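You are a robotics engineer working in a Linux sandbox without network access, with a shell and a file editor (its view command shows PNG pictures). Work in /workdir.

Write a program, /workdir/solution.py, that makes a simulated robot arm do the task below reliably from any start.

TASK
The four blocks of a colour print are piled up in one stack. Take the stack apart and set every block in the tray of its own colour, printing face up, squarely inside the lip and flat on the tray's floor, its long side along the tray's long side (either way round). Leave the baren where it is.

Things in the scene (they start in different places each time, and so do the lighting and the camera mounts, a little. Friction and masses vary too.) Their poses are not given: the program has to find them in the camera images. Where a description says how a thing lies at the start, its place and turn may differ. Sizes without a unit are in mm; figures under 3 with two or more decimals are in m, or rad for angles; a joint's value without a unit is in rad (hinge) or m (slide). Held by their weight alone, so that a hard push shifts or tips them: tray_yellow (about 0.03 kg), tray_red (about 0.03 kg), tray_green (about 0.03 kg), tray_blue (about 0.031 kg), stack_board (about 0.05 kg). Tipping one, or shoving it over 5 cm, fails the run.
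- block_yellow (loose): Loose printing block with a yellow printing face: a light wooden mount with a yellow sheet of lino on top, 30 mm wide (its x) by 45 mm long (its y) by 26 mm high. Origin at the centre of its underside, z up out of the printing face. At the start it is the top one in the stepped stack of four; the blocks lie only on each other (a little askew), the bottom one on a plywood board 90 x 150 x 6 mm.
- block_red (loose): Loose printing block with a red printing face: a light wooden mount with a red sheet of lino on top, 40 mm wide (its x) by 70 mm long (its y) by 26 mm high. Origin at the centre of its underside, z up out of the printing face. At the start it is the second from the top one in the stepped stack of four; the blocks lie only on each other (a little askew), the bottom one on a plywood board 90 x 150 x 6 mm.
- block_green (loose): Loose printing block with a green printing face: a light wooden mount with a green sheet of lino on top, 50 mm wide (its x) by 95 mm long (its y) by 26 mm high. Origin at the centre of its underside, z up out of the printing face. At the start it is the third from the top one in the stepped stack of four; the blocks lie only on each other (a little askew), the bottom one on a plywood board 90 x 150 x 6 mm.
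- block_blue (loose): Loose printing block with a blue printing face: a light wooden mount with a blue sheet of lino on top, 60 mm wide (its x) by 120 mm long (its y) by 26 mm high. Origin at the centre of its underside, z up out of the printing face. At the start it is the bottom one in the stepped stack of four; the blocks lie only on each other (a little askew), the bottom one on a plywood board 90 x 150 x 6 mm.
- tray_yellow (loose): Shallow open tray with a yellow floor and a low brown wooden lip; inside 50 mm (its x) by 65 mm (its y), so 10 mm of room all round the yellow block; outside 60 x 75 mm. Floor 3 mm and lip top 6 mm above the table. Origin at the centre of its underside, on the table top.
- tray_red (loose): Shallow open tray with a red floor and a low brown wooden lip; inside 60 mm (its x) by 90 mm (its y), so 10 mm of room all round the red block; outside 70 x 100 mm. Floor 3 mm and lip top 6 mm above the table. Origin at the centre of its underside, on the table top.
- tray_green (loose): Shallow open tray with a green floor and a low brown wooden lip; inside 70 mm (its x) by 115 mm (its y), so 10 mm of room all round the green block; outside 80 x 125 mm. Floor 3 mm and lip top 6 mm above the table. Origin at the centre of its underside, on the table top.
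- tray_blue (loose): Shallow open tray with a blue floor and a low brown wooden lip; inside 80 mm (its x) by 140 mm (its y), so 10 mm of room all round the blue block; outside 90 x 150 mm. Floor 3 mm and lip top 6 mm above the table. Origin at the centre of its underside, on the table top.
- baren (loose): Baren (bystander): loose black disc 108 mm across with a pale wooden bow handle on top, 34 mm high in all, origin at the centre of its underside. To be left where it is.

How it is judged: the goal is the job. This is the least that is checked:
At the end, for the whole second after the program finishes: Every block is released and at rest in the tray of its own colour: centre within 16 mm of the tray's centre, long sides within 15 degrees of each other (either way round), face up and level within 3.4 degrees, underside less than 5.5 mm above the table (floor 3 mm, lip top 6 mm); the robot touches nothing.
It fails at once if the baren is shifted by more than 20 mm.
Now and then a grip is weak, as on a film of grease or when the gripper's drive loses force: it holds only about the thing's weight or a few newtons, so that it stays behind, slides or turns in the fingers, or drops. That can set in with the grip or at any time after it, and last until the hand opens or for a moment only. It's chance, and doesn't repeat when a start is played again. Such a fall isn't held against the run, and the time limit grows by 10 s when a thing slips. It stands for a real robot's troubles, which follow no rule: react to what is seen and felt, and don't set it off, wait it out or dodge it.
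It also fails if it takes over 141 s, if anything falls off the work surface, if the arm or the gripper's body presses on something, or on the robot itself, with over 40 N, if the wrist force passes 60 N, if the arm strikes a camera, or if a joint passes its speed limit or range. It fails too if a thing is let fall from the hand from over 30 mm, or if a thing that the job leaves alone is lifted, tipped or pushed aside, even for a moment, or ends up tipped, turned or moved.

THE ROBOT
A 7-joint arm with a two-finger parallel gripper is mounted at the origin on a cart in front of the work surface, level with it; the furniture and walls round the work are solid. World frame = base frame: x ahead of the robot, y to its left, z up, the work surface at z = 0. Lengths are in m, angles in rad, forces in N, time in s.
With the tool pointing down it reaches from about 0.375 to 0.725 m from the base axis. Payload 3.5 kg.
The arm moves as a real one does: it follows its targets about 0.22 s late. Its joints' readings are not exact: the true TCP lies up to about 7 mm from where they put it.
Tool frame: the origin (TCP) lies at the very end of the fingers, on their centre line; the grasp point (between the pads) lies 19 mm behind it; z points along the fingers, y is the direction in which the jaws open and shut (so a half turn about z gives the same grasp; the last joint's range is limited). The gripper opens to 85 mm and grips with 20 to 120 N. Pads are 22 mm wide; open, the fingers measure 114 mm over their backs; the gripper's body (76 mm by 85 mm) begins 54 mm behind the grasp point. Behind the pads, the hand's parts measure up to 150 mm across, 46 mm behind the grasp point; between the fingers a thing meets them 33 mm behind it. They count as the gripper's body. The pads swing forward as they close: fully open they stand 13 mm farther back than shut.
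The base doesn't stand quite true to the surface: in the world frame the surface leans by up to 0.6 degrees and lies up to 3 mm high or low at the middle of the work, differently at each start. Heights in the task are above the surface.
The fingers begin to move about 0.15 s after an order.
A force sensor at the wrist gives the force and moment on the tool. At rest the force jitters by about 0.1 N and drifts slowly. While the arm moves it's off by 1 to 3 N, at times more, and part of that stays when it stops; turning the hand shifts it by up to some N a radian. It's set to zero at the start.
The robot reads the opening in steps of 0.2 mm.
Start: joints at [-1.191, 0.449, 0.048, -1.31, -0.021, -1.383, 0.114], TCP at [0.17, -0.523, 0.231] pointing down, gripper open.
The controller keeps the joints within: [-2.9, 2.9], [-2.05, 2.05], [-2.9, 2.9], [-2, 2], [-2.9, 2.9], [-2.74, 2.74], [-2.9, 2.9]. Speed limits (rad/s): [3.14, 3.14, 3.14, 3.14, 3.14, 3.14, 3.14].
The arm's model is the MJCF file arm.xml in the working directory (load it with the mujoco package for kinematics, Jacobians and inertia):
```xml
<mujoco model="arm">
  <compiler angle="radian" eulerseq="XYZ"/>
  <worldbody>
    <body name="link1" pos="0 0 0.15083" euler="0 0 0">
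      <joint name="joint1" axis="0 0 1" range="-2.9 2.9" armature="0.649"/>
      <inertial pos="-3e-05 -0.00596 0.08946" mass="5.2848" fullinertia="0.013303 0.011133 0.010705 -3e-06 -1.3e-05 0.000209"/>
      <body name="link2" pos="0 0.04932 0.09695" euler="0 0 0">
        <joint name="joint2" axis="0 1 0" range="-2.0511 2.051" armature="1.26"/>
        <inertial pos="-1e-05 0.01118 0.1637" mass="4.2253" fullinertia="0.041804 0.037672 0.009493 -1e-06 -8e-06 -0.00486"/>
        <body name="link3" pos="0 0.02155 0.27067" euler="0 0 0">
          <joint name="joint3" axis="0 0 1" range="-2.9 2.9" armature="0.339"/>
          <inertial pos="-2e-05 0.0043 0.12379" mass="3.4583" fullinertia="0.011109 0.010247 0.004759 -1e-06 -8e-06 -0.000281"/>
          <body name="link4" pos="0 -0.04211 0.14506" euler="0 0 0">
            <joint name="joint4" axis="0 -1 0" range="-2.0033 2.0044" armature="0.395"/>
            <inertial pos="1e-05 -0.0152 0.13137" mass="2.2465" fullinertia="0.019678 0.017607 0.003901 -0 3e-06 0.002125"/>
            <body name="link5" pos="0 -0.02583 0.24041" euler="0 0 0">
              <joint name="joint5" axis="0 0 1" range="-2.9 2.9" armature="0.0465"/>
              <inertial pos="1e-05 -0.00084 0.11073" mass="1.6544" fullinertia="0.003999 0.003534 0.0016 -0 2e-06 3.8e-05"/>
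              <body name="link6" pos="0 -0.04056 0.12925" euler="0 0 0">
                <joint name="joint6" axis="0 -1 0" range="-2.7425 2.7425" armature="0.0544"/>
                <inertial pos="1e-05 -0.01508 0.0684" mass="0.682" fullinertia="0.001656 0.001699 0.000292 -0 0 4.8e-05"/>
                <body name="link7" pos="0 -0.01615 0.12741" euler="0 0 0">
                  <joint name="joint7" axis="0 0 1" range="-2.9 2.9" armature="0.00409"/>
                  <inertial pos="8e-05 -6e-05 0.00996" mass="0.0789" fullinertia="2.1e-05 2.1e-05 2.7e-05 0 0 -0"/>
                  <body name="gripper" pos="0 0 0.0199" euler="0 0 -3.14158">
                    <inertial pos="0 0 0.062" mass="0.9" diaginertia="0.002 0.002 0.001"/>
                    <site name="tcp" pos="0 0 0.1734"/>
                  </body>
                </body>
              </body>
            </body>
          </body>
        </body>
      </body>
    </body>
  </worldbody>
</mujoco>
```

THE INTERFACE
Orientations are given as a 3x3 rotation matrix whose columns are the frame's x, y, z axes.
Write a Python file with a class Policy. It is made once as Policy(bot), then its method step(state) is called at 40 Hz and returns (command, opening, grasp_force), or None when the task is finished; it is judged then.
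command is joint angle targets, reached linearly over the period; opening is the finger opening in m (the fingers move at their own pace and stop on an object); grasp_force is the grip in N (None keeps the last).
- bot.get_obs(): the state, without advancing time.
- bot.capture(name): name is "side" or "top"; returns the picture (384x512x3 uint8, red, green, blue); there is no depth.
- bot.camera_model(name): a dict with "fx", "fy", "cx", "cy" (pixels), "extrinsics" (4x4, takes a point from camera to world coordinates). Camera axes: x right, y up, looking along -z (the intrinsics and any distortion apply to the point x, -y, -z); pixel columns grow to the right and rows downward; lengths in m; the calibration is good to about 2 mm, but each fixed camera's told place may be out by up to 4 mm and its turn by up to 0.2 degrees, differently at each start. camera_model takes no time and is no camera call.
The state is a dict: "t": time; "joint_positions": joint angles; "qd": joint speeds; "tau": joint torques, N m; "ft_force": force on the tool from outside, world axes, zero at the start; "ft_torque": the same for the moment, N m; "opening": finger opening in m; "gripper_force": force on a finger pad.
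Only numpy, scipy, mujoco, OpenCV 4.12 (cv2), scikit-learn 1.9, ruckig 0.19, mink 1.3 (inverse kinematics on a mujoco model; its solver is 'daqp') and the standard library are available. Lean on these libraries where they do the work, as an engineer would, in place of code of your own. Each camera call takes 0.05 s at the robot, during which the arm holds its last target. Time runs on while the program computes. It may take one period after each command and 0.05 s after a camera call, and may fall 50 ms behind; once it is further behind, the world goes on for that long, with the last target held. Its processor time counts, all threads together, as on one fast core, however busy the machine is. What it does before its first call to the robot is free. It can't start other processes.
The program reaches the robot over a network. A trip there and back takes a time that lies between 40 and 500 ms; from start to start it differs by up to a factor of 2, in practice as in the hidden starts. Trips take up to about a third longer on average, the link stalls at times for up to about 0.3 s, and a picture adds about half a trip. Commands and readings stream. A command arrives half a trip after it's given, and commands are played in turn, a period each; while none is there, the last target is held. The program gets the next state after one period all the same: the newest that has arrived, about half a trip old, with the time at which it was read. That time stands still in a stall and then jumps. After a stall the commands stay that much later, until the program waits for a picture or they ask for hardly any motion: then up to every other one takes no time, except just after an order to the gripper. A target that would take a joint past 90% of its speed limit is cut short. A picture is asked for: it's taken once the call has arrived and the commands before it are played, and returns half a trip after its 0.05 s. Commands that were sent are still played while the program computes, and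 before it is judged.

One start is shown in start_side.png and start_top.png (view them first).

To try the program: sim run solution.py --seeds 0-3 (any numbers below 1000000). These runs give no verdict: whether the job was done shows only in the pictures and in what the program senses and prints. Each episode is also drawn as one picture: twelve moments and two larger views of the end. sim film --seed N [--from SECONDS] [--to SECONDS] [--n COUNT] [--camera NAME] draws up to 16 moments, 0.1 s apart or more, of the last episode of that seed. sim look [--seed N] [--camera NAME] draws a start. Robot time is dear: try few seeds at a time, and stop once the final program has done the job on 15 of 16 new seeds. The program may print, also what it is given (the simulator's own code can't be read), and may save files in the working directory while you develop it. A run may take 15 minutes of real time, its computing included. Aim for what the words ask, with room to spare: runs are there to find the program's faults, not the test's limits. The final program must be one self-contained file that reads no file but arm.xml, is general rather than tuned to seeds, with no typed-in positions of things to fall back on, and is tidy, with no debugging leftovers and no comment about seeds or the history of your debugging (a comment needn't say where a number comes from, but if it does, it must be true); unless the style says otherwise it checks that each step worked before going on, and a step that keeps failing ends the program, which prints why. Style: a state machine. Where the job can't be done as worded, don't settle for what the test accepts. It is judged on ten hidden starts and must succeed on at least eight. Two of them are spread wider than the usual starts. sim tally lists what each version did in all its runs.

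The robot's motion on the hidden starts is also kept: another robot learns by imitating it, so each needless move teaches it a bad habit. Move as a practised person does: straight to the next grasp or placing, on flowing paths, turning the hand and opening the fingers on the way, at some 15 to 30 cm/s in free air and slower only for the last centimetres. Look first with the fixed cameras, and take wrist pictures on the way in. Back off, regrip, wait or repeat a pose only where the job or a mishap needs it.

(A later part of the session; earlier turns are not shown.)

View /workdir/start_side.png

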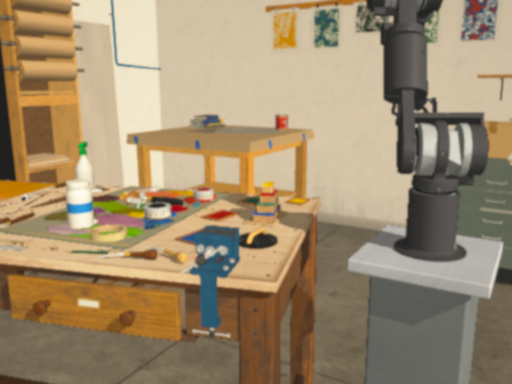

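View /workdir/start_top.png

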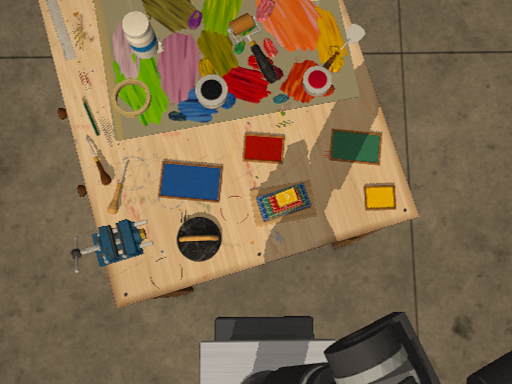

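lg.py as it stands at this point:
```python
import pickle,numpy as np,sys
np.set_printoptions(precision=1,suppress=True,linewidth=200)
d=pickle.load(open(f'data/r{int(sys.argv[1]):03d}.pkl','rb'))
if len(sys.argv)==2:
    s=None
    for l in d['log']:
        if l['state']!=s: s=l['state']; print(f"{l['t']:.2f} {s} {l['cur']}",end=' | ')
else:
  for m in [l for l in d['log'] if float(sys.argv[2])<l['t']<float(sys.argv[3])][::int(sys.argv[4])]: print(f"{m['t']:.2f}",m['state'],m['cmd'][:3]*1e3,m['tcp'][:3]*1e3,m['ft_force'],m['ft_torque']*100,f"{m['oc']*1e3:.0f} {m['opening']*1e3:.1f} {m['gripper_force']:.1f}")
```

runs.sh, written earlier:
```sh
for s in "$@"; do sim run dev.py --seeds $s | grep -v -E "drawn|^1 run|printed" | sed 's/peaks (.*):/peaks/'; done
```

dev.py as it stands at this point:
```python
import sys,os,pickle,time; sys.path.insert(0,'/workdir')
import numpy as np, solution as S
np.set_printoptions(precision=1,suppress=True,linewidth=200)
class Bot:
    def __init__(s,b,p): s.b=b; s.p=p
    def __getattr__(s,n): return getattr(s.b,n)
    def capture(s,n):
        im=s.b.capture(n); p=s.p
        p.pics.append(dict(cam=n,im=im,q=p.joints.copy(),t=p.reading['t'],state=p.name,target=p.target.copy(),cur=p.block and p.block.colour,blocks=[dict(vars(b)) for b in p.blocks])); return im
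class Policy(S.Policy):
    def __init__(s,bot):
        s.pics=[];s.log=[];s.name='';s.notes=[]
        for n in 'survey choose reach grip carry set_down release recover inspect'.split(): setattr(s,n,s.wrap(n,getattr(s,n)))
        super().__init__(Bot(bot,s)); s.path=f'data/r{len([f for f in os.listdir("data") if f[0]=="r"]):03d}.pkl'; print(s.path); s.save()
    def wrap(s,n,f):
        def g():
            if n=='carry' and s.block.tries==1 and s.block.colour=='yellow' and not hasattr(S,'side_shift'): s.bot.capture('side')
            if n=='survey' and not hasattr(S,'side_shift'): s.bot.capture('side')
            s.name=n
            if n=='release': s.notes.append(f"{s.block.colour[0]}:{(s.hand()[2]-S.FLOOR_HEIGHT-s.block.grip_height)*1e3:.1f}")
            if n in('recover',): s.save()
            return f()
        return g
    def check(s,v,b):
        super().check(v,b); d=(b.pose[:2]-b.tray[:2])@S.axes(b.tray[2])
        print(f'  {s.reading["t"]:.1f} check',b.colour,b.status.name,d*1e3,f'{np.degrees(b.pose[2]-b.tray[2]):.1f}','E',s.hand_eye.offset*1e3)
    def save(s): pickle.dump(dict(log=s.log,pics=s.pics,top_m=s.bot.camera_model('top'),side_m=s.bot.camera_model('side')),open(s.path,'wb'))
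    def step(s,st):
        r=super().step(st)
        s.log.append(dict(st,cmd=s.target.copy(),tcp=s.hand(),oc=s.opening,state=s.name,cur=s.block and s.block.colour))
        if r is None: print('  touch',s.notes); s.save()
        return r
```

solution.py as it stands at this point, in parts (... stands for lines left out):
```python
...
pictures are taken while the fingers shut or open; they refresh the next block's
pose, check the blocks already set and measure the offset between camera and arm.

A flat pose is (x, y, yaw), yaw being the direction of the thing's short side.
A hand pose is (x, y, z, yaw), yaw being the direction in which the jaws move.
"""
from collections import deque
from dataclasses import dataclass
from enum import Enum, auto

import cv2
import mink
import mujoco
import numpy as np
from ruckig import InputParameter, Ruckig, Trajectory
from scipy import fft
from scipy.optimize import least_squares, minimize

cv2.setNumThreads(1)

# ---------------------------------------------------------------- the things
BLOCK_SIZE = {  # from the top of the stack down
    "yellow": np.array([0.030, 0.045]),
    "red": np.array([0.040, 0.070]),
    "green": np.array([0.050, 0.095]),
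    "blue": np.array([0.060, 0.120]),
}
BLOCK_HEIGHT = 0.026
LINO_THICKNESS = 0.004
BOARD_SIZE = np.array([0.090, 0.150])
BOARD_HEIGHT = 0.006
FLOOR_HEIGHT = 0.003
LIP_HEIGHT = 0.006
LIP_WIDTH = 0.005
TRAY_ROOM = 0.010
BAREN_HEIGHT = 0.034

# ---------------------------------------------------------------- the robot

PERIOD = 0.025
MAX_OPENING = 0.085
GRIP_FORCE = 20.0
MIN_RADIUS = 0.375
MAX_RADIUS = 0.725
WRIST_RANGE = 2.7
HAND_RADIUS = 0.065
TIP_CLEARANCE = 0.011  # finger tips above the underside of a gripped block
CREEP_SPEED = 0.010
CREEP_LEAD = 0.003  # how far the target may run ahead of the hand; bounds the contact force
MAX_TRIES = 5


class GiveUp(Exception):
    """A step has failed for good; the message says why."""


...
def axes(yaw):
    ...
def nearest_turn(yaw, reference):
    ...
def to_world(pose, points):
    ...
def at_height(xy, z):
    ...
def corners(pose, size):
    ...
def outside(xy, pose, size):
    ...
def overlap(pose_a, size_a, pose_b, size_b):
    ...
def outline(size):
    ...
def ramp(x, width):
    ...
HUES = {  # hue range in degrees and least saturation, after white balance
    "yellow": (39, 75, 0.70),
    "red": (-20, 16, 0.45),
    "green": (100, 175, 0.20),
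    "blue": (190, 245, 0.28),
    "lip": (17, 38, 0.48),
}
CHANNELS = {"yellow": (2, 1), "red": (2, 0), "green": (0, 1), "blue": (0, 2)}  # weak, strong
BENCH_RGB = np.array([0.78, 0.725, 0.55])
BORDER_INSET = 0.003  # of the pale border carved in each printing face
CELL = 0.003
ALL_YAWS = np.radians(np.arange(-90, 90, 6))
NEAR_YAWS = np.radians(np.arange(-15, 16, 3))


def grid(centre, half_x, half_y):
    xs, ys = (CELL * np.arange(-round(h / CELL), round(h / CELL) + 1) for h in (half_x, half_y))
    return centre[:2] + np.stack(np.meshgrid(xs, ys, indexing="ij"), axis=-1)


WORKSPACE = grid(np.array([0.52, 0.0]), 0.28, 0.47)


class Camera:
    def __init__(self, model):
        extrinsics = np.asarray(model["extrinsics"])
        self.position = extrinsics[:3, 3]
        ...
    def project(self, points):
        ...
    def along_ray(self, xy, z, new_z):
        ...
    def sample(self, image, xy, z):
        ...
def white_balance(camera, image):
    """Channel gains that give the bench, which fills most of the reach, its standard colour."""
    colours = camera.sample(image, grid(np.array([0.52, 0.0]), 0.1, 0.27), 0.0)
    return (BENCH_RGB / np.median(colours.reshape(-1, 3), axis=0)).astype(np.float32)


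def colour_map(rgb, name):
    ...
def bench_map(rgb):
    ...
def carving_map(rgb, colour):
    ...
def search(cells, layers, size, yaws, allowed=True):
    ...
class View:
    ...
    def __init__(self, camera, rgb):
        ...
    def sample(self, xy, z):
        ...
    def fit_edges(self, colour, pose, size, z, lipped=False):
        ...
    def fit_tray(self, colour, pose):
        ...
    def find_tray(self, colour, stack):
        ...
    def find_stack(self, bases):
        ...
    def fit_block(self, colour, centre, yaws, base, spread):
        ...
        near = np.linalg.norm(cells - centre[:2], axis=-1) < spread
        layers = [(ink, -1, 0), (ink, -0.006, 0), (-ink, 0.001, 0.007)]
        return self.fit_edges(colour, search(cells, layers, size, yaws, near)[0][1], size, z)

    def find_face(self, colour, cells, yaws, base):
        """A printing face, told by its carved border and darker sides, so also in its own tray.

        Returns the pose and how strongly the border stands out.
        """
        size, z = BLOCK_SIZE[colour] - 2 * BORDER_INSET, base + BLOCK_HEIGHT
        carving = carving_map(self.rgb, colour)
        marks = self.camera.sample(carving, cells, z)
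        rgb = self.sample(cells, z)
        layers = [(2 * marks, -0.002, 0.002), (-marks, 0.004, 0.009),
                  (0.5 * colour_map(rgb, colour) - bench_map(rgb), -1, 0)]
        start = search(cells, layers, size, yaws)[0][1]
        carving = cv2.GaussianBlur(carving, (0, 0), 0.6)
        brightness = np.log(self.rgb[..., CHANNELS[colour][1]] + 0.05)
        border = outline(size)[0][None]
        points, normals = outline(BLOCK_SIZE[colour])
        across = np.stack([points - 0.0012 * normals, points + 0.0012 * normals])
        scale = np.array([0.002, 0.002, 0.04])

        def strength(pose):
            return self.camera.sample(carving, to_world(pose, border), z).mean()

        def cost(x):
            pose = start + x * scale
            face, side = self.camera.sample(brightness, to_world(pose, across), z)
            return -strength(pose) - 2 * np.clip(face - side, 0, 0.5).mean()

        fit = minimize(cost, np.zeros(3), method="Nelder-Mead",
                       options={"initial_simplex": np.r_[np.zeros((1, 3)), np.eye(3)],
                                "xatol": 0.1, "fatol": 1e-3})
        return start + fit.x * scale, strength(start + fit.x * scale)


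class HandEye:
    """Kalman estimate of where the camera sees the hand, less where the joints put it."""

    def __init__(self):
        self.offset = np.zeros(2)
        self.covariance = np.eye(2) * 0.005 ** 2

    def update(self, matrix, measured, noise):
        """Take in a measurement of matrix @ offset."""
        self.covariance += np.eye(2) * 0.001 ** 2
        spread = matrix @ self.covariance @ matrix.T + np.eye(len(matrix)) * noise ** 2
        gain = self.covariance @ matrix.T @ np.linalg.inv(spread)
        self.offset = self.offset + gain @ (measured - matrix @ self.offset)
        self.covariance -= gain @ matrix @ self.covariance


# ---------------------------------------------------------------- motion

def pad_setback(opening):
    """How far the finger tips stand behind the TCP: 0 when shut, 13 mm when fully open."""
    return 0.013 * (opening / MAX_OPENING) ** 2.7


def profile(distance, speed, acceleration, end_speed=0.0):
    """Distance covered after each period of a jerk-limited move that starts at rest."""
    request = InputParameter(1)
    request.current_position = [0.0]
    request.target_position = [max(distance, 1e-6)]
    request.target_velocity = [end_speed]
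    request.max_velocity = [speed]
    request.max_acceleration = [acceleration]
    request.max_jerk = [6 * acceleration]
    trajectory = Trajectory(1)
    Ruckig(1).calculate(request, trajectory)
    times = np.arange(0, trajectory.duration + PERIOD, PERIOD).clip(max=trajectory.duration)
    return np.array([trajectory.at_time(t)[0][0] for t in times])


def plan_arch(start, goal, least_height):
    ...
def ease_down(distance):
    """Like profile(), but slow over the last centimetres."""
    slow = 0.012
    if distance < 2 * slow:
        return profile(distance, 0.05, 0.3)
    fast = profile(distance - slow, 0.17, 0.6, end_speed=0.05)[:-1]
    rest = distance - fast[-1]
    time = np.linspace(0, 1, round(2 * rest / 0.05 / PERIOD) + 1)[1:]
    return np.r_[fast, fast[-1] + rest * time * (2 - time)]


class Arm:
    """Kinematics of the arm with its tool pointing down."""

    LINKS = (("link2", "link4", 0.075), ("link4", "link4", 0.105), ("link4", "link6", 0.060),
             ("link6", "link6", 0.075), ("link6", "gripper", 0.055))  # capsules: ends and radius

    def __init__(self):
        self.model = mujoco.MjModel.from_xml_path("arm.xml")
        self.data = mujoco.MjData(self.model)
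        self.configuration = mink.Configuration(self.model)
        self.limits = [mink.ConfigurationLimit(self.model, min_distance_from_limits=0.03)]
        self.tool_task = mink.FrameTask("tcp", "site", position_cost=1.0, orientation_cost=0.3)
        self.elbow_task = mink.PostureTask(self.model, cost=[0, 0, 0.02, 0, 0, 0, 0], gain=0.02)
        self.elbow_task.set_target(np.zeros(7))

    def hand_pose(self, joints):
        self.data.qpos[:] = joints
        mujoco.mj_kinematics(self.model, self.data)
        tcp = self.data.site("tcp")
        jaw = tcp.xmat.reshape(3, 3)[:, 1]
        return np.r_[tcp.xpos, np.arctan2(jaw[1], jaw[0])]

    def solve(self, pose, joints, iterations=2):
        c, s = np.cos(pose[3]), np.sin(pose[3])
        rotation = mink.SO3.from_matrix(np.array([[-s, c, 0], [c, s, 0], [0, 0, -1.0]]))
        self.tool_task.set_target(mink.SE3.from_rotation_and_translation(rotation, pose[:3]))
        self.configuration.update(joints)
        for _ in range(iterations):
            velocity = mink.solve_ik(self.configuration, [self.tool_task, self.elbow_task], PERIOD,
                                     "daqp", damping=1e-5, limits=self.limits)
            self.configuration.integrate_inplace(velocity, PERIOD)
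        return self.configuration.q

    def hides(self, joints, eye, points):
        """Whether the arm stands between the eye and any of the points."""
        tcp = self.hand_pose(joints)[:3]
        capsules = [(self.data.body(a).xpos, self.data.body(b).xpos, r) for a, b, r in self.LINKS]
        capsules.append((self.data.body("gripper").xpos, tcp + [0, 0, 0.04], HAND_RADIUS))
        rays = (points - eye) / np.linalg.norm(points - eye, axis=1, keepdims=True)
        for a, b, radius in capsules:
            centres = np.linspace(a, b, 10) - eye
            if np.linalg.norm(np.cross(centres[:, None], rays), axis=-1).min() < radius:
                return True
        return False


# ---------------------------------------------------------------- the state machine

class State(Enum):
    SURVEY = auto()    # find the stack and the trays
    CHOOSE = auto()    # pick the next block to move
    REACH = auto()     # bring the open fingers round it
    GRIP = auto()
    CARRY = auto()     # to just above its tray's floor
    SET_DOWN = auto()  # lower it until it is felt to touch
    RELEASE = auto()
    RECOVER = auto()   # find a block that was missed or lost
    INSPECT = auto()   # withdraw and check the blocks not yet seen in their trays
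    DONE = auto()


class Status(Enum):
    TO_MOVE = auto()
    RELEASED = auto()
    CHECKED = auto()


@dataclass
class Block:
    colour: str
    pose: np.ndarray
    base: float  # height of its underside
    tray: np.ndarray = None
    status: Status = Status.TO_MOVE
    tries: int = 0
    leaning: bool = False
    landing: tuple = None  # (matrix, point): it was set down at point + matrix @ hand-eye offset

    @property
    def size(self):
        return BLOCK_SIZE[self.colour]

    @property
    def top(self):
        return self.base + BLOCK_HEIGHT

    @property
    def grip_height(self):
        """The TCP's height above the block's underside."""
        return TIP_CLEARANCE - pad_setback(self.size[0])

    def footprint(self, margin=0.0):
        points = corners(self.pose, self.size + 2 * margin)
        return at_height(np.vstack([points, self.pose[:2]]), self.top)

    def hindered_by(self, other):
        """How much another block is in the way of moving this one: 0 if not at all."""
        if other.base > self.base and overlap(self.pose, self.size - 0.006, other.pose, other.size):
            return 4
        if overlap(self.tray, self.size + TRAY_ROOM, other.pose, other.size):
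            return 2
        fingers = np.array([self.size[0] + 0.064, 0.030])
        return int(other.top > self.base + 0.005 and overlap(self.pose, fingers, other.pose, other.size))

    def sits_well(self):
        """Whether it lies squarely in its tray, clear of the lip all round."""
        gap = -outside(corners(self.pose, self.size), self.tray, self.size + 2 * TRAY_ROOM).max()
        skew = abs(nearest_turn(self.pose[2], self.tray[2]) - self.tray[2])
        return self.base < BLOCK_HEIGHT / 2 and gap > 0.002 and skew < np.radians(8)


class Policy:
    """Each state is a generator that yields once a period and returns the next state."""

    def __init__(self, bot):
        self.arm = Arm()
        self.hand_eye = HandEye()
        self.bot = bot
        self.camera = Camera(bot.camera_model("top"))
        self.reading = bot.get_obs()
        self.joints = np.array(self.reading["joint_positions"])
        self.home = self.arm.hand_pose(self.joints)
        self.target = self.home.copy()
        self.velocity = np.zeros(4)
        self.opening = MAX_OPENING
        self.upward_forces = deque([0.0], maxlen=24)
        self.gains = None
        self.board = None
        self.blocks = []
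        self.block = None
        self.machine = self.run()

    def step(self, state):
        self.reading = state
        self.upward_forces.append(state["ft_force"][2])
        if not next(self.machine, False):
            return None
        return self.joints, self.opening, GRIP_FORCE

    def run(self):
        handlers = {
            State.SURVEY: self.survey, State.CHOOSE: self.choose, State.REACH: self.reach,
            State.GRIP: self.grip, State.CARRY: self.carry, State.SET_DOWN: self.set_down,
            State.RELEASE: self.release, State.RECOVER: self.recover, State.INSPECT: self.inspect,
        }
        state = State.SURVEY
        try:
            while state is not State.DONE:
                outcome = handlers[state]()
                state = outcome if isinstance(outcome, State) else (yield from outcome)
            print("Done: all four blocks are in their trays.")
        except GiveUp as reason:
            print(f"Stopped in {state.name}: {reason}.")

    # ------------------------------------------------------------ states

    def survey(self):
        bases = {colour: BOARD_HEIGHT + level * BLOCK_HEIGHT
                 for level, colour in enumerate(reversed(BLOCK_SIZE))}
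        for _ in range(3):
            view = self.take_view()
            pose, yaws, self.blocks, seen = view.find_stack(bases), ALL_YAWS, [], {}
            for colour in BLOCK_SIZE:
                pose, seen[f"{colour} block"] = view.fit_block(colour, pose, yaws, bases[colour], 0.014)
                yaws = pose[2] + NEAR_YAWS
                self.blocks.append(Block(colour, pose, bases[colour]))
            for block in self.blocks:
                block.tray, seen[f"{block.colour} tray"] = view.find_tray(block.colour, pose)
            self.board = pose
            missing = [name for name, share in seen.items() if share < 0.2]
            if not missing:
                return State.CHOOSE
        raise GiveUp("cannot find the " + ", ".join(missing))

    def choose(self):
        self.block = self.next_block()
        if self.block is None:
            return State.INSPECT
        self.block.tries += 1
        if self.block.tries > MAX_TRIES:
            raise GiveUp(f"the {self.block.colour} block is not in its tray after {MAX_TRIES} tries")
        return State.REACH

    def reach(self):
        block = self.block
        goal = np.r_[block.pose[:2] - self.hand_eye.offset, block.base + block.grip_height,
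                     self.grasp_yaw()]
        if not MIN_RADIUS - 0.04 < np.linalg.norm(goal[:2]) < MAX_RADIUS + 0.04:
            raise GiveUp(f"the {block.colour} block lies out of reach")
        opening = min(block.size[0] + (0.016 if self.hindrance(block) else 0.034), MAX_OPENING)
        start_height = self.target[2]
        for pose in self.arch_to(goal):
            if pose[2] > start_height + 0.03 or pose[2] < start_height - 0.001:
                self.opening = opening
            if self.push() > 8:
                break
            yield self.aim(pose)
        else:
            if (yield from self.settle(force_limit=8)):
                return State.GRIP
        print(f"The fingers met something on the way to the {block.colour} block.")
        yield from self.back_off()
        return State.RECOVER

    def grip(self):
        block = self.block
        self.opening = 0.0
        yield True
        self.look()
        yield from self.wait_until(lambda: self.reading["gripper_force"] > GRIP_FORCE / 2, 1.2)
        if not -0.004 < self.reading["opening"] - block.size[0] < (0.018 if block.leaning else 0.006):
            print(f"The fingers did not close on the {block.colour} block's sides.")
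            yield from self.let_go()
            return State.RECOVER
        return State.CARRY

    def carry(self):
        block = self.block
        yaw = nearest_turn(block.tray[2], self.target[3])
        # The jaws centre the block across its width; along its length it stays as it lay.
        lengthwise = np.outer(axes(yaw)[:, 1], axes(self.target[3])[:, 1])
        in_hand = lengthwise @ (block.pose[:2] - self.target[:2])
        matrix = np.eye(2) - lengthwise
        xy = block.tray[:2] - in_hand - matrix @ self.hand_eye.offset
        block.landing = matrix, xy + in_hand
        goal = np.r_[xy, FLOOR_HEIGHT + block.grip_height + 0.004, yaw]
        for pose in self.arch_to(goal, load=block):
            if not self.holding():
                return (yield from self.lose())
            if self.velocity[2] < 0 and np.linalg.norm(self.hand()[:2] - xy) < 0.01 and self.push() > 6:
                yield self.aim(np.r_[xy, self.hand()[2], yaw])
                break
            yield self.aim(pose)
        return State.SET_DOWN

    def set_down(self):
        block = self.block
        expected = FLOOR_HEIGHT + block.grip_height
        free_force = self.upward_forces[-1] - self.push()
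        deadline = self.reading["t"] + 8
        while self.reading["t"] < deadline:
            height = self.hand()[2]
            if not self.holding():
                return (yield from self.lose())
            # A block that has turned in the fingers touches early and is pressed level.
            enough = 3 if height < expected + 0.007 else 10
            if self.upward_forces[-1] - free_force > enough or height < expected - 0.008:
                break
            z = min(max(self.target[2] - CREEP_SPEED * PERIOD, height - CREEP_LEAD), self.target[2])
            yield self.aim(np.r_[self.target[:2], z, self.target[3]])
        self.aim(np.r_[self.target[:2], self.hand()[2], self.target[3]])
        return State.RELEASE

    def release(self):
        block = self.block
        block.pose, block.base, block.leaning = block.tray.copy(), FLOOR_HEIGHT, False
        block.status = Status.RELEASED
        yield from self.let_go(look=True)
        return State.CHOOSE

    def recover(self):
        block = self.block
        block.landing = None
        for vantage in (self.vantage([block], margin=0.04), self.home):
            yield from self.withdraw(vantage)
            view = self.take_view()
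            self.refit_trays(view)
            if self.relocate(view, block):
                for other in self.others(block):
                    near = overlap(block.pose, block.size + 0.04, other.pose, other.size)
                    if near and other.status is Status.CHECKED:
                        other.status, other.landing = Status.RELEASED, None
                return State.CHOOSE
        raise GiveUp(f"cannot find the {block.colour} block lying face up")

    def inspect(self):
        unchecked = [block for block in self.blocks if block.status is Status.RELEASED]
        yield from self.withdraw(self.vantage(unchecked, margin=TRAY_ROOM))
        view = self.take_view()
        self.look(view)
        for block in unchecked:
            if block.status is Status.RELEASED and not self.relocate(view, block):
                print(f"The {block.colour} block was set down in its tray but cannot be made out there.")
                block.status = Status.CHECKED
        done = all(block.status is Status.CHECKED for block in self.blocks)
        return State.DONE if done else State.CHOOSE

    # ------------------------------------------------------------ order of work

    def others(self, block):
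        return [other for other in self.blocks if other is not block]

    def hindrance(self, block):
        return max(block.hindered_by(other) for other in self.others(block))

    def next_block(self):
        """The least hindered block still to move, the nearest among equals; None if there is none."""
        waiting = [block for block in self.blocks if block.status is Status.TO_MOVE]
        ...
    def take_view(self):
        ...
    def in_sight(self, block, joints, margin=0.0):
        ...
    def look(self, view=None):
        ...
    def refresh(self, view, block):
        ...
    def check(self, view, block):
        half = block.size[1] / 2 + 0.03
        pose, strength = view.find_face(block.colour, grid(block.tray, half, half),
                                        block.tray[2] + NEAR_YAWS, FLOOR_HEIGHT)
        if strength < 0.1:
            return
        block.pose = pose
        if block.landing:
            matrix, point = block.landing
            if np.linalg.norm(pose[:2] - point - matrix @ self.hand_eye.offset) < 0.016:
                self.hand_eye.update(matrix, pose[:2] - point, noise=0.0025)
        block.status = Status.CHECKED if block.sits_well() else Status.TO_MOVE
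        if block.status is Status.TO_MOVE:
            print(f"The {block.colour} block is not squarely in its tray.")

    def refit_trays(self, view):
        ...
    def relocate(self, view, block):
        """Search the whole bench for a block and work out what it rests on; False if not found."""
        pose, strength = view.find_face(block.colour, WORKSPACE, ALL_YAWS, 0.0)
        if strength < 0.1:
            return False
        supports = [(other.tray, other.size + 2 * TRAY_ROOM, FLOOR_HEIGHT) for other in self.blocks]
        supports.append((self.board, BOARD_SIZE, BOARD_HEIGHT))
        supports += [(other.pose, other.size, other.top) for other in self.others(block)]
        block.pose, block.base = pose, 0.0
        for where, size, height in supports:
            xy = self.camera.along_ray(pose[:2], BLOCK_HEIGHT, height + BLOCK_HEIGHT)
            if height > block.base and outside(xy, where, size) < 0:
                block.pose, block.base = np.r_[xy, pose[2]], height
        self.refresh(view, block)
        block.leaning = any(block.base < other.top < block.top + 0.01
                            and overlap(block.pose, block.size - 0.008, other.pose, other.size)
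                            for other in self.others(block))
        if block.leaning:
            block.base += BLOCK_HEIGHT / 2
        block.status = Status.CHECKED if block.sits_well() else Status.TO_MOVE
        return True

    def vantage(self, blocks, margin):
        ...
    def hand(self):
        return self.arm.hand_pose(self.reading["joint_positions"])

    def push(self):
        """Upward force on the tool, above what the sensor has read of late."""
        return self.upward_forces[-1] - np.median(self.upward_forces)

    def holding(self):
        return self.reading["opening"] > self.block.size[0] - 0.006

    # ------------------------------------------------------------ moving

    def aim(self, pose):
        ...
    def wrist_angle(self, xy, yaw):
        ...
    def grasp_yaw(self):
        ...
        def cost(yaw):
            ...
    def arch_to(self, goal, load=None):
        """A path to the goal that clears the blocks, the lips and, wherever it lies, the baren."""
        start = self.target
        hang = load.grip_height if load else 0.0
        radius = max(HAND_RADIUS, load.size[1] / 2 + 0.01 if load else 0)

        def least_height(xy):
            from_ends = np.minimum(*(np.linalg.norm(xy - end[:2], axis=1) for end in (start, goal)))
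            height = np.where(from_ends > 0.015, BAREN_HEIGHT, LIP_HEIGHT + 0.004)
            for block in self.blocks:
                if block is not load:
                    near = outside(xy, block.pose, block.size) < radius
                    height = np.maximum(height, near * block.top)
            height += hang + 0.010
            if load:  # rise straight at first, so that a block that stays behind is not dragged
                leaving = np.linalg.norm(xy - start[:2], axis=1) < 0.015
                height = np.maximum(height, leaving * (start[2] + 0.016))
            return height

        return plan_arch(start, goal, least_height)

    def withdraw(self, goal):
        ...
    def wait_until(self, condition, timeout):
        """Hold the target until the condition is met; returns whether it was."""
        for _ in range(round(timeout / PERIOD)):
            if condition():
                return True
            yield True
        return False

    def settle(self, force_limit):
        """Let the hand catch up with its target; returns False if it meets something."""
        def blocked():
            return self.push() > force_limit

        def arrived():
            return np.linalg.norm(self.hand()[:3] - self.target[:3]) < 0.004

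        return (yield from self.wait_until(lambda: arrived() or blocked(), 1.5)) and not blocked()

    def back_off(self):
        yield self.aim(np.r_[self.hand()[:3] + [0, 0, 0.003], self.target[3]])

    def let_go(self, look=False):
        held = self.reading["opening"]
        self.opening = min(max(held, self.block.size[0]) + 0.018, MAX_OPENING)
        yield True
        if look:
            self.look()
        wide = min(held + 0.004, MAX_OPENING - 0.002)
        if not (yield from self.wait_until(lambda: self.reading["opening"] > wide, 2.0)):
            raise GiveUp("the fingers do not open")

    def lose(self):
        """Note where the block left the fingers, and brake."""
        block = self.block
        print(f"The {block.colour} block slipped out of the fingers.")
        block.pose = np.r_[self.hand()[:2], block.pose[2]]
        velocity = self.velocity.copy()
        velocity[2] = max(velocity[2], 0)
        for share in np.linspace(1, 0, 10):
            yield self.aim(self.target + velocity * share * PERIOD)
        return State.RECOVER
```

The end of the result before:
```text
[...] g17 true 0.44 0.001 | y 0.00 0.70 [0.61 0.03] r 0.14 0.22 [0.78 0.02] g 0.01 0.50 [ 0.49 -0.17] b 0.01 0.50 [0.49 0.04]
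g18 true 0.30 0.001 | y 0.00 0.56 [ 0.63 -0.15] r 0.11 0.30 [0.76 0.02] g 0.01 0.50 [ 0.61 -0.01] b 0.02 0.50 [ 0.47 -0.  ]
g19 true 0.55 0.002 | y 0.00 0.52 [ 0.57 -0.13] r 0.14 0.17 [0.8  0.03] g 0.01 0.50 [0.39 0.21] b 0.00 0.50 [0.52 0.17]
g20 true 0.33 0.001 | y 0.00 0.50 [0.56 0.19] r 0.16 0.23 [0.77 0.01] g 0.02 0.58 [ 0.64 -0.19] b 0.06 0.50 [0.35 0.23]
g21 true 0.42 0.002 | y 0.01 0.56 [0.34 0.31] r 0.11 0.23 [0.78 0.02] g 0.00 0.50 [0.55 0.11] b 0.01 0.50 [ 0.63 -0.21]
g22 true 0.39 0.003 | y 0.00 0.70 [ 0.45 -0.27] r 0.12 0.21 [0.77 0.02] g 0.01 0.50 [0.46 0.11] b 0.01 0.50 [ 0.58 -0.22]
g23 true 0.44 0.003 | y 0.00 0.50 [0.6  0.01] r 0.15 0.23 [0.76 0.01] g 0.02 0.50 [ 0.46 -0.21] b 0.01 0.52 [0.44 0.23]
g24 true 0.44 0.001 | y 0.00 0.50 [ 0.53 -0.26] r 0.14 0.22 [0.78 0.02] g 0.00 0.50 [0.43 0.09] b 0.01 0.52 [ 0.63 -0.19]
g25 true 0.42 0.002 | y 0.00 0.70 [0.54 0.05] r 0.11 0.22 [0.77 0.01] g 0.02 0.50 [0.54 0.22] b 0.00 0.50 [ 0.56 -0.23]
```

```bash
cd /workdir; cat > ed.py <<'E'
s=open('solution.py').read()
def rep(a,b):
    global s
    assert s.count(a)==1,a
    s=s.replace(a,b)
def between(a,b,new):
    global s
    i=s.index(a); j=s.index(b,i) if b else len(s); s=s[:i]+new+s[j:]
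def save(): open('solution.py','w').write(s)
E
python3 - <<'E'
from ed import *
rep("Ruckig, Trajectory","Ruckig, RuckigError, Trajectory")
rep('''    request.target_position = [max(distance, 1e-6)]
''','')
rep('''    Ruckig(1).calculate(request, trajectory)
''','''    for nudge in (1e-6, 1.7e-5, 5.3e-5):  # the solver can fail right on a border between its cases
        request.target_position = [max(distance, 0.0) + nudge]
        try:
            Ruckig(1).calculate(request, trajectory)
            break
        except RuckigError:
            continue
    else:
        raise GiveUp("cannot plan a move")
''')
rep("MAX_TRIES = 5","MAX_TRIES = 6")
rep("MAX_RADIUS = 0.725\n","MAX_RADIUS = 0.725\nREACH_SLACK = 0.04\n")
between("class HandEye:","# ---------------------------------------------------------------- motion",'''class HandEye:
    """Kalman estimate of where the camera sees the hand, less where the joints put it.

    The error is modelled as a shift in x and y and a small turn about the middle of the work.
    """

    def __init__(self):
        self.error = np.array([0.0, 0.0, 0.012])  # the turn starts at its mean in trial placings
        self.covariance = np.diag([0.004, 0.004, 0.005]) ** 2

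    @staticmethod
    def basis(xy):
        """The matrix that takes the error to the offset at a place."""
        x, y = xy[:2] - WORK_CENTRE
        return np.array([[1, 0, -y], [0, 1, x]])

    def offset(self, xy):
        return self.basis(xy) @ self.error

    def update(self, matrix, measured):
        """Take in a measurement of matrix @ error, unless it is far from what was expected."""
        surprise = measured - matrix @ self.error
        spread = matrix @ self.covariance @ matrix.T + np.eye(2) * 0.0015 ** 2
        if surprise @ np.linalg.solve(spread, surprise) < 4 ** 2:
            gain = self.covariance @ matrix.T @ np.linalg.inv(spread)
            self.error = self.error + gain @ surprise
            self.covariance = self.covariance - gain @ matrix @ self.covariance
        self.covariance += np.diag([0.0007, 0.0007, 0.0]) ** 2


''')
rep('''WORKSPACE = grid(np.array([0.52, 0.0]), 0.28, 0.47)''','''WORK_CENTRE = np.array([(MIN_RADIUS + MAX_RADIUS) / 2, 0.0])
WORKSPACE = grid(WORK_CENTRE, 0.30, 0.47)''')
rep("grid(np.array([0.52, 0.0]), 0.1, 0.27)","grid(WORK_CENTRE, 0.1, 0.27)")
rep('''BORDER_INSET =''','''LEAST_BORDER = {"yellow": 0.08, "red": 0.2, "green": 0.2, "blue": 0.2}  # strength of a true border
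BORDER_INSET =''')
rep('''        Returns the pose and how strongly the border stands out.
''','''        Returns its pose, or None if there is none within reach.
''')
rep('''        start = search(cells, layers, size, yaws)[0][1]
''','''        in_reach = np.linalg.norm(cells, axis=-1) < MAX_RADIUS + REACH_SLACK
        start = search(cells, layers, size, yaws, in_reach)[0][1]
''')
rep('''        return start + fit.x * scale, strength(start + fit.x * scale)
''','''        pose = start + fit.x * scale
        return pose if strength(pose) > LEAST_BORDER[colour] else None
''')
rep('''    GRIP = auto()
''','''    GRIP = auto()
    REGRIP = auto()    # the grip gave way before the block had left its place
''')
rep('''State.GRIP: self.grip, State.CARRY: self.carry, State.SET_DOWN: self.set_down,
            State.RELEASE: self.release, State.RECOVER: self.recover, State.INSPECT: self.inspect,''','''State.GRIP: self.grip, State.REGRIP: self.regrip, State.CARRY: self.carry,
            State.SET_DOWN: self.set_down, State.RELEASE: self.release,
            State.RECOVER: self.recover, State.INSPECT: self.inspect,''')
rep('''    leaning: bool = False
''','''    astray: bool = False  # it has fallen, and may lie tilted or against something
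''')
rep("matrix @ hand-eye offset","matrix @ hand-eye error")
rep('''        self.block = None
        self.machine''','''        self.block = None
        self.grasp = None  # the hand's pose when it took hold of the block
        self.machine''')
between("        self.block.tries += 1","    def recover(self):",'''        self.count_try()
        return State.REACH

    def reach(self):
        block = self.block
        self.grasp = np.r_[block.pose[:2] - self.hand_eye.offset(block.pose),
                           block.base + block.grip_height, self.grasp_yaw()]
        if not MIN_RADIUS - REACH_SLACK < np.linalg.norm(self.grasp[:2]) < MAX_RADIUS + REACH_SLACK:
            raise GiveUp(f"the {block.colour} block lies out of reach")
        hindered = self.hindrance(block) > 0
        careful = hindered or block.astray
        opening = min(block.size[0] + (0.016 if hindered else 0.034), MAX_OPENING)
        start_height = self.target[2]
        for pose in self.arch_to(self.grasp + [0, 0, 0.018 if careful else 0, 0]):
            if abs(pose[2] - start_height) > 0.025 or self.velocity[2] < 0:
                self.opening = opening
            if self.push() > 10:
                break
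            yield self.aim(pose)
        else:
            if careful:
                if (yield from self.creep(self.grasp[2], lambda height: 4)):
                    self.stop_pressing(0.002)
                if self.target[2] < self.grasp[2] + 0.013:
                    self.grasp = self.target.copy()
                    return State.GRIP
            elif (yield from self.settle()):
                return State.GRIP
        print(f"The fingers met something on the way to the {block.colour} block.")
        yield self.stop_pressing(0.003)
        return State.RECOVER

    def grip(self):
        block = self.block
        self.opening = 0.0
        yield True
        self.look()
        yield from self.wait_until(self.firm, 1.0)
        if not -0.004 < self.reading["opening"] - block.size[0] < (0.018 if block.astray else 0.006):
            print(f"The fingers did not close on the {block.colour} block's sides.")
            yield from self.let_go()
            return State.RECOVER
        return State.CARRY if self.firm() else State.REGRIP

    def regrip(self):
        print(f"The grip on the {self.block.colour} block is weak; taking hold again.")
        self.opening = min(self.block.size[0] + 0.018, MAX_OPENING)
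        start = self.target
        for share in (1 - np.cos(np.linspace(0, np.pi, 12))) / 2:
            yield self.aim(start + share * (self.grasp - start))
        self.count_try()
        yield from self.wait_until(lambda: self.reading["opening"] > self.opening - 0.003, 1.0)
        if (yield from self.settle()):
            return State.GRIP
        yield self.stop_pressing(0.003)
        return State.RECOVER

    def carry(self):
        block = self.block
        yaw = nearest_turn(block.tray[2], self.grasp[3])
        # The jaws centre the block across its width; along its length it stays as it lay.
        lengthwise = np.outer(axes(yaw)[:, 1], axes(self.grasp[3])[:, 1])
        in_hand = lengthwise @ (block.pose[:2] - self.grasp[:2])
        matrix = HandEye.basis(block.tray) - lengthwise @ HandEye.basis(block.pose)
        xy = block.tray[:2] - in_hand - matrix @ self.hand_eye.error
        block.landing = matrix, xy + in_hand
        goal = np.r_[xy, self.touch_height() + 0.004, yaw]
        weak_periods = 0
        for pose in self.arch_to(goal, load=block):
            if not self.holding():
                return (yield from self.lose())
            weak_periods += not self.firm()
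            if weak_periods >= 2 and np.linalg.norm(self.hand()[:3] - self.grasp[:3]) < 0.004:
                return State.REGRIP
            if self.velocity[2] < 0 and np.allclose(pose[:2], xy, atol=0.001):
                if self.push() > 6 and np.linalg.norm(self.hand()[:2] - xy) < 0.01:
                    self.stop_pressing()
                    break
                if weak_periods >= 2 and pose[2] < goal[2] + 0.012:
                    break  # the block may hang lower than it did
            yield self.aim(pose)
        return State.SET_DOWN

    def set_down(self):
        expected = self.touch_height()
        # A block that has turned in the fingers touches early and is pressed level.
        yield from self.creep(expected - 0.009, lambda height: 3 if height < expected + 0.007 else 10)
        self.stop_pressing()
        if not self.holding():
            return (yield from self.lose())
        return State.RELEASE

    def release(self):
        block = self.block
        block.pose, block.base, block.astray = block.tray.copy(), FLOOR_HEIGHT, False
        block.status = Status.RELEASED
        yield from self.let_go(look=True)
        return State.CHOOSE

''')
between("        for block in unchecked:","    # ------------------------------------------------------------ order",'''        unseen = [block.colour for block in unchecked
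                  if block.status is Status.RELEASED and not self.relocate(view, block)]
        if self.next_block():
            return State.CHOOSE
        if unseen:
            raise GiveUp(f"the {unseen[0]} block was set down in its tray but cannot be seen face up")
        return State.DONE

''')
rep('''    def hindrance(self, block):''','''    def count_try(self):
        self.block.tries += 1
        if self.block.tries > MAX_TRIES:
            raise GiveUp(f"the {self.block.colour} block is not in its tray after {MAX_TRIES} tries")

    def hindrance(self, block):''')
between("        pose, strength = view.find_face(block.colour, grid","        block.status = Status.CHECKED if",'''        pose = view.find_face(block.colour, grid(block.tray, half, half),
                              block.tray[2] + NEAR_YAWS, FLOOR_HEIGHT)
        if pose is None:
            return
        block.pose = pose
        if block.landing:
            matrix, point = block.landing
            self.hand_eye.update(matrix, pose[:2] - point)
''')
rep('''        pose, strength = view.find_face(block.colour, WORKSPACE, ALL_YAWS, 0.0)
        if strength < 0.1:
            return False
''','''        pose = view.find_face(block.colour, WORKSPACE, ALL_YAWS, 0.0)
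        if pose is None:
            return False
        last_pose, last_base = block.pose, block.base
''')
between("        block.leaning = any(","        block.status = Status.CHECKED if",'''        leaning = any(block.base < other.top < block.top + 0.01
                      and overlap(block.pose, block.size - 0.008, other.pose, other.size)
                      for other in self.others(block))
        if leaning:
            block.base += BLOCK_HEIGHT / 2
        moved = np.linalg.norm(block.pose[:2] - last_pose[:2]) > 0.012 or block.base != last_base
        block.astray = block.astray or moved
''')
rep('''        for vantage in (self.vantage([block], margin=0.04), self.home):''','''        near_hand = replace(block, pose=np.r_[self.lost_at, block.pose[2]])
        for vantage in (self.vantage([near_hand], margin=0.04), self.home):''')
rep("from dataclasses import dataclass","from dataclasses import dataclass, replace")
rep("np.r_[self.lost_at, block.pose[2]]","np.r_[self.hand()[:2], block.pose[2]]")
rep('''    def holding(self):''','''    def firm(self):
        return self.reading["gripper_force"] > GRIP_FORCE / 2

    def touch_height(self):
        """The TCP's height at which the held block should meet its tray's floor."""
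        return FLOOR_HEIGHT + self.grasp[2] - self.block.base

    def holding(self):''')
rep("hang = load.grip_height if load else 0.0","hang = start[2] - load.base if load else 0.0")
between("    def settle(self","    def let_go",'''    def settle(self):
        """Let the hand catch up with its target; returns False if it meets something."""
        def blocked():
            return self.push() > 8

        def arrived():
            return np.linalg.norm(self.hand()[:3] - self.target[:3]) < 0.004

        return (yield from self.wait_until(lambda: arrived() or blocked(), 1.5)) and not blocked()

    def creep(self, lowest, force_limit):
        """Go down slowly until the force passes force_limit(height); returns whether it did."""
        free_force = np.median(self.upward_forces)
        for _ in range(round(8 / PERIOD)):
            height = self.hand()[2]
            if self.upward_forces[-1] - free_force > force_limit(height):
                return True
            if height < lowest + 0.001:
                break
            z = max(self.target[2] - CREEP_SPEED * PERIOD, height - CREEP_LEAD, lowest)
            yield self.aim(np.r_[self.target[:2], min(z, self.target[2]), self.target[3]])
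        return False

    def stop_pressing(self, lift=0.0):
        """Raise the target to the height the hand is really at, plus the lift."""
        self.aim(np.r_[self.target[:2], max(self.hand()[2] + lift, self.target[2]), self.target[3]])
        self.velocity[:] = 0
        return True

''')
rep('''        """Note where the block left the fingers, and brake."""
        block = self.block
        print(f"The {block.colour} block slipped out of the fingers.")
        block.pose = np.r_[self.hand()[:2], block.pose[2]]
''','''        """Brake, the block having left the fingers."""
        print(f"The {self.block.colour} block slipped out of the fingers.")
''')
save()
E
sed -i "s/reach grip carry/reach grip regrip carry/; /capture('side')/d; s/s.hand_eye.offset\*1e3/s.hand_eye.error*1e3/; s/(s.hand()\[2\]-S.FLOOR_HEIGHT-s.block.grip_height)/(s.hand()[2]-s.touch_height())/" dev.py
bash runs.sh 22 23 32 33 34 35
```

```text
seed 22: ran (30.45 s, 0.24 s of it while the program computed)
  peaks {'wrist_N': 16.77, 'joint_speed': 0.39}
    data/r012.pkl
      10.3 check yellow CHECKED [-3.2  1.5] 0.2 E [-1.5  0.5  7.9]
      17.8 check red CHECKED [0.  0.3] -0.9 E [-1.4  0.6  7.9]
      27.2 check green CHECKED [-0.8 -0.8] 0.2 E [-1.9  1.1  8.3]
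      28.9 check blue CHECKED [-0.8 -0.3] -0.3 E [-2.1  0.9  8. ]
    Done: all four blocks are in their trays.
      touch ['y:1.5', 'r:-8.1', 'g:0.6', 'b:1.0']
seed 23: stopped at 10.71 s: the force at the wrist passed 60 N (10.71 s, 0.53 s of it while the program computed)
  peaks {'wrist_N': 61.96, 'joint_speed': 0.27}
    data/r013.pkl
    The fingers met something on the way to the red block.
seed 32: ran (30.64 s, 0.96 s of it while the program computed)
  peaks {'wrist_N': 14.17, 'joint_speed': 0.32}
    data/r014.pkl
      11.8 check yellow CHECKED [-1.2  1.2] 6.0 E [-1.4  0.2 13.3]
      18.4 check red CHECKED [ 3.  -1.4] 0.7 E [ 0.1  1.  11.2]
      24.3 check green CHECKED [-1.   0.8] 0.9 E [-0.3  1.1 10.7]
      29.1 check blue CHECKED [ 1.1 -0.4] 0.2 E [ 0.1  1.1 10.6]
    Done: all four blocks are in their trays.
      touch ['y:6.9', 'r:-0.1', 'g:0.4', 'b:1.1']
seed 33: ran (31.37 s, 0.75 s of it while the program computed)
  peaks {'wrist_N': 17.41, 'joint_speed': 0.37}
    data/r015.pkl
      11.7 check yellow CHECKED [-0.9 -1.3] -0.5 E [-1.  -0.6 12.6]
      24.1 check green CHECKED [-1.7 -0.8] 0.1 E [-2.  -0.1 11. ]
      28.0 check red CHECKED [0.2 0.1] -0.7 E [-1.5  0.3 11.1]
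      29.8 check blue CHECKED [ 2.1 -1.4] -0.1 E [-1.3  0.6  9.5]
    Done: all four blocks are in their trays.
      touch ['y:1.0', 'r:1.0', 'g:0.1', 'b:0.0']
seed 34: ran (29.7 s, 1.0 s of it while the program computed)
  peaks {'wrist_N': 21.33, 'joint_speed': 0.26}
    data/r016.pkl
      13.7 check yellow CHECKED [-4.4 -2. ] -1.3 E [-3.7 -0.3 14.5]
      16.6 check red CHECKED [-4.8 -0.5] -0.7 E [-4.4 -0.7 13.4]
      26.6 check green CHECKED [1.3 1. ] -0.1 E [-4.  -0.7 11.7]
      28.2 check blue CHECKED [-1.2 -0.8] -0.3 E [-4.4 -1.2 11.2]
    Done: all four blocks are in their trays.
      touch ['y:0.8', 'r:0.3', 'g:1.6', 'b:0.1']
seed 35: ran (28.22 s, 1.01 s of it while the program computed)
  peaks {'wrist_N': 19.26, 'joint_speed': 0.32}
    data/r017.pkl
      9.4 check yellow CHECKED [-1.8 -0.4] 0.1 E [-1.5 -0.3 11.9]
      16.0 check red CHECKED [ 0.6 -2.5] 0.0 E [-1.5 -0.3  8.3]
      25.1 check green CHECKED [-1.6 -1.4] -0.5 E [-2.3  0.6  6.1]
      26.8 check blue CHECKED [-3.5 -1.6] 0.9 E [-3.4  2.4  7.8]
    Done: all four blocks are in their trays.
      touch ['y:1.0', 'r:1.3', 'g:-0.3', 'b:2.3']
```

```bash
cd /workdir; sim film --seed 23 --from 7 --to 10.7 --n 12 --camera side; python3 lg.py 13; python3 lg.py 13 6.0 11 3; python3 - <<'E'
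import pickle
d=pickle.load(open('data/r013.pkl','rb'))
for p in d['pics']: print(p['t'],p['state'],[(b['pose'].round(4),b['base']) for b in p['blocks']])
E
python3 an.py 12 14 | grep -v raw
```

```text
picture: /workdir/pics/part_0_23.png
0.00 reach yellow | 3.96 grip yellow | 4.49 carry yellow | 6.33 set_down yellow | 8.59 release yellow | 8.87 reach red | 6.02 carry [615.6   0.5  22. ] [610.9   1.7  44.4] [-0.4  0.3 -0.5] [ 1.8 -3.5 -0.4] 0 29.6 13.7
6.08 carry [615.6   0.5  19.9] [612.7   1.7  39.1] [ 0.3  0.3 -0.3] [-1.1 -4.2 -0.2] 0 29.6 13.7
6.16 carry [615.6   0.5  18.4] [614.3   1.4  33. ] [-0.  -0.5 -0.2] [-0.6 -0.9 -0.8] 0 29.6 13.7
6.23 carry [615.6   0.5  17.5] [615.    1.1  28.7] [ 0.  -0.2 -0.5] [-0.4 -1.3 -0.4] 0 29.6 13.7
6.32 carry [615.6   0.5  17.2] [615.7   0.9  25.1] [ 0.5 -0.2 -0.7] [-0.2 -0.9 -0.3] 0 29.6 13.7
6.39 set_down [615.6   0.5  17.2] [616.3   0.8  22.7] [ 0.3 -0.4 -0.3] [-0.2 -0.9 -2.2] 0 29.6 13.7
6.46 set_down [615.6   0.5  17.2] [616.7   0.7  21.1] [ 0.2 -0.6 -0.6] [ 0.3 -0.6 -0.5] 0 29.6 13.7
6.53 set_down [615.6   0.5  17. ] [616.9   0.7  20. ] [ 0.  -0.5 -0.1] [ 0.4 -2.  -0.6] 0 29.6 13.7
6.62 set_down [615.6   0.5  16.3] [616.6   0.7  18.8] [-0.1 -0.4 -0.3] [ 0.7 -0.4 -2.3] 0 29.6 13.7
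6.68 set_down [615.6   0.5  15.5] [616.3   0.6  18.3] [-0.  -0.5 -0.1] [ 0.4 -1.3 -0.4] 0 29.6 13.7
6.77 set_down [615.6   0.5  14.8] [616.1   0.6  17.7] [ 0.1 -0.5 -0.3] [ 0.1 -1.7 -1.9] 0 29.6 13.7
6.83 set_down [615.6   0.5  14.3] [616.    0.6  17.3] [-0.3 -0.4 -0.5] [ 0.3 -0.4 -0.3] 0 29.6 13.7
6.92 set_down [615.6   0.5  13.6] [615.9   0.6  16.6] [-0.2 -0.2 -0.8] [ 0.1 -1.4 -2.2] 0 29.6 13.7
6.98 set_down [615.6   0.5  12.9] [615.8   0.6  15.9] [ 0.1 -0.4 -0.8] [ 0.  -0.6  0.1] 0 29.6 13.7
7.06 set_down [615.6   0.5  12.3] [615.7   0.6  15.3] [-0.  -0.1 -0.6] [ 0.4 -1.4 -1.5] 0 29.6 13.7
7.06 set_down [615.6   0.5  12.3] [615.7   0.6  15.3] [-0.  -0.1 -0.6] [ 0.4 -1.4 -1.5] 0 29.6 13.7
7.06 set_down [615.6   0.5  12.3] [615.7   0.6  15.3] [-0.  -0.1 -0.6] [ 0.4 -1.4 -1.5] 0 29.6 13.7
7.29 set_down [615.6   0.5  12. ] [615.6   0.6  13.5] [-0.2 -0.2  1.4] [ 1.3  1.3 -0.9] 0 29.6 14.0
7.35 set_down [615.6   0.5  11.3] [615.6   0.5  13.4] [-0.4 -0.4  1.5] [ 5.5  2.1 -0.4] 0 29.6 13.8
7.42 set_down [615.6   0.5  10.5] [615.6   0.5  13.2] [0.1 0.1 1.4] [ 3.8  2.6 -0.5] 0 29.6 13.8
7.50 set_down [615.6   0.5   9.9] [615.6   0.4  12.9] [ 0.1 -0.3  1.3] [0.7 0.4 0. ] 0 29.6 13.7
7.59 set_down [615.6   0.5   9.6] [615.6   0.4  12.6] [-0.  -0.4  1.5] [ 0.3  0.7 -1. ] 0 29.6 13.8
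7.66 set_down [615.6   0.5   9.2] [615.6   0.4  12.2] [ 0.2 -0.2  1.4] [-0.1  1.2 -1.1] 0 29.6 13.7
7.74 set_down [615.6   0.5   8.6] [615.6   0.4  11.6] [-0.1 -0.3  1.6] [-0.4 -0.  -0.2] 0 29.6 13.8
7.81 set_down [615.6   0.5   8. ] [615.6   0.4  11. ] [-0.  -0.1  1.6] [-0.2 -0.7 -0.3] 0 29.6 13.7
7.89 set_down [615.6   0.5   7.4] [615.6   0.4  10.4] [-0.5 -0.3  1.6] [ 1.7 -1.8  0.8] 0 29.6 13.7
7.97 set_down [615.6   0.5   6.9] [615.6   0.4   9.9] [-0.2 -0.   1.4] [-1.1 -0.6  0.1] 0 29.6 13.7
8.04 set_down [615.6   0.5   6.4] [615.6   0.4   9.4] [-0.1 -0.2  1.4] [ 0.4 -1.1 -0.4] 0 29.6 13.7
8.12 set_down [615.6   0.5   5.9] [615.6   0.4   8.9] [-0.1 -0.1  1.4] [ 1.   0.6 -0.3] 0 29.6 13.7
8.18 set_down [615.6   0.5   5.4] [615.6   0.4   8.4] [-0.4 -0.3  1.5] [ 1.2  0.3 -1.2] 0 29.6 13.8
8.27 set_down [615.6   0.5   4.8] [615.6   0.4   7.8] [-0.  -0.2  1.4] [ 1.3  1.4 -0.6] 0 29.6 13.8
8.34 set_down [615.6   0.5   4.3] [615.6   0.4   7.3] [-0.2 -0.   1.8] [ 1.   0.9 -0.9] 0 29.6 13.7
8.42 set_down [615.6   0.5   4.2] [615.6   0.4   6.8] [-0.3 -0.3  1.5] [ 0.2 -0.2 -0.5] 0 29.6 13.7
8.47 set_down [615.6   0.5   4.2] [615.6   0.4   6.4] [-0.2  0.1  1.4] [1.5 2.  0. ] 0 29.6 13.7
8.57 set_down [615.6   0.5   4.2] [615.6   0.4   5.7] [-0.1 -0.2  1.4] [0.1 0.5 0.5] 0 29.6 13.7
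8.64 release [615.6   0.5   5.6] [615.6   0.4   5.5] [-0.4  0.5  5.9] [ 2.1 -4.5  0.1] 48 29.8 14.5
8.72 release [615.6   0.5   5.6] [615.6   0.4   5.5] [-0.4  0.2  7.9] [ 3.4 -2.8  0.7] 48 29.8 14.2
8.78 release [615.6   0.5   5.6] [615.6   0.4   5.5] [-0.2  0.1  7.4] [ 0.9 -5.2 -0.3] 48 29.8 13.8
8.87 reach [615.6   0.5   5.6] [615.    0.4   5.2] [-0.3  0.2  0.3] [0.2 3.8 0.6] 48 34.5 0.2
8.93 reach [615.6   0.5   5.9] [614.8   0.4   5. ] [-0.  -0.4  0.2] [ 0.1 -3.3 -0.1] 48 38.0 20.4
9.01 reach [615.6   0.5   8.6] [614.8   0.4   5. ] [-0.  -0.3 -0.2] [ 1.6 -3.   0.5] 48 38.0 20.4
9.07 reach [615.6   0.5  15.6] [614.8   0.4   5. ] [-0.1  0.  -0.3] [0.  0.6 0.2] 48 38.0 20.4
9.17 reach [615.5   0.5  27.3] [614.8   0.4   5. ] [ 0.  -0.  -0.5] [ 0.7 -1.7 -1. ] 48 38.0 20.4
9.23 reach [614.    0.4  41.7] [614.8   0.4   5. ] [ 0.1 -0.1 -0.5] [-1.8 -1.1  0.2] 74 38.0 20.4
9.30 reach [609.2   0.1  56.7] [614.8   0.4   6.3] [ 0.8 -0.3 -1.6] [ 1.  -7.1 -0.7] 74 38.0 20.4
9.38 reach [600.   -0.4  71.7] [614.    0.3  13.2] [ 0.1 -0.7 -1. ] [ 0.6  0.9 -0.7] 74 38.0 20.4
9.47 reach [586.3  -1.3  85.8] [614.2   0.3  24.9] [ 0.7 -0.1 -1.5] [-0.1 -3.5 -1. ] 74 38.0 20.4
9.54 reach [568.4  -2.4  97. ] [612.7   0.2  38. ] [-0.6 -0.3 -1.4] [-0.3  0.1 -0.6] 74 38.0 20.4
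9.62 reach [548.1  -3.7 103.5] [609.6  -0.1  52.7] [ 0.9  0.7 -1.5] [ 0.4 -8.6  0.7] 74 38.0 20.4
9.69 reach [527.1  -5.  105.7] [601.4  -0.8  66.8] [ 0.5  0.5 -1.7] [ 0.2 -5.2 -1.7] 74 38.0 20.4
9.77 reach [506.3  -6.3 106. ] [589.5  -1.9  80. ] [ 1.6  0.4 -0.4] [ 0.5 -5.6 -1.6] 74 38.0 20.4
9.84 reach [487.   -7.5 106. ] [573.7  -3.2  90.8] [ 0.6 -0.  -0.1] [-0.4 -1.2  1. ] 74 38.0 20.4
9.91 reach [471.3  -8.5 105.7] [558.   -4.2  97.6] [-0.7  0.5  0.7] [ 1.9 -4.4  1.6] 74 38.0 20.4
9.97 reach [460.   -9.2 104. ] [541.2  -5.2 102.1] [-1.1  1.  -0.4] [-0.5 -1.1  1. ] 74 38.0 20.4
10.06 reach [453.2  -9.7  99.6] [519.7  -6.6 105.3] [ 0.1 -0.3 -0.5] [-0.5  1.1  1.2] 74 38.0 20.4
10.13 reach [450.4  -9.8  93.5] [500.6  -7.7 106.7] [-0.4  0.6 -1.1] [0.9 0.3 0.2] 74 38.0 20.4
10.22 reach [449.9  -9.9  87.3] [482.6  -8.9 106.5] [ 0.7 -0.2  0. ] [ 2.2  3.1 -0.2] 74 38.0 20.4
10.29 reach [449.9  -9.9  82.3] [470.6  -9.6 104.6] [-0.4 -0.6 -0.5] [-1.1  4.9 -0.2] 74 38.0 20.4
10.36 reach [449.9  -9.9  78.5] [462.9 -10.  101.4] [-0.8 -0.5 -0.9] [2.1 2.5 0.8] 74 38.0 20.4
10.44 reach [449.9  -9.9  75.2] [456.9 -10.4  96.1] [-0.8  1.1 -0.8] [0.4 2.2 1.6] 74 38.0 20.4
10.50 reach [449.9  -9.9  72.5] [454.5 -10.5  92.3] [-0.5  0.5 -0.9] [ 1.   3.1 -0.1] 74 38.0 20.4
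0.0 survey []
run 12 stack [602.2 -38.9  19.8]
Traceback (most recent call last):
  File "/workdir/an.py", line 16, in <module>
    pose,st=v.find_face(b.colour,grid(b.tray,half,half),b.tray[2]+NEAR_YAWS,FLOOR_HEIGHT)
    ^^^^^^^
ValueError: too many values to unpack (expected 2)
```

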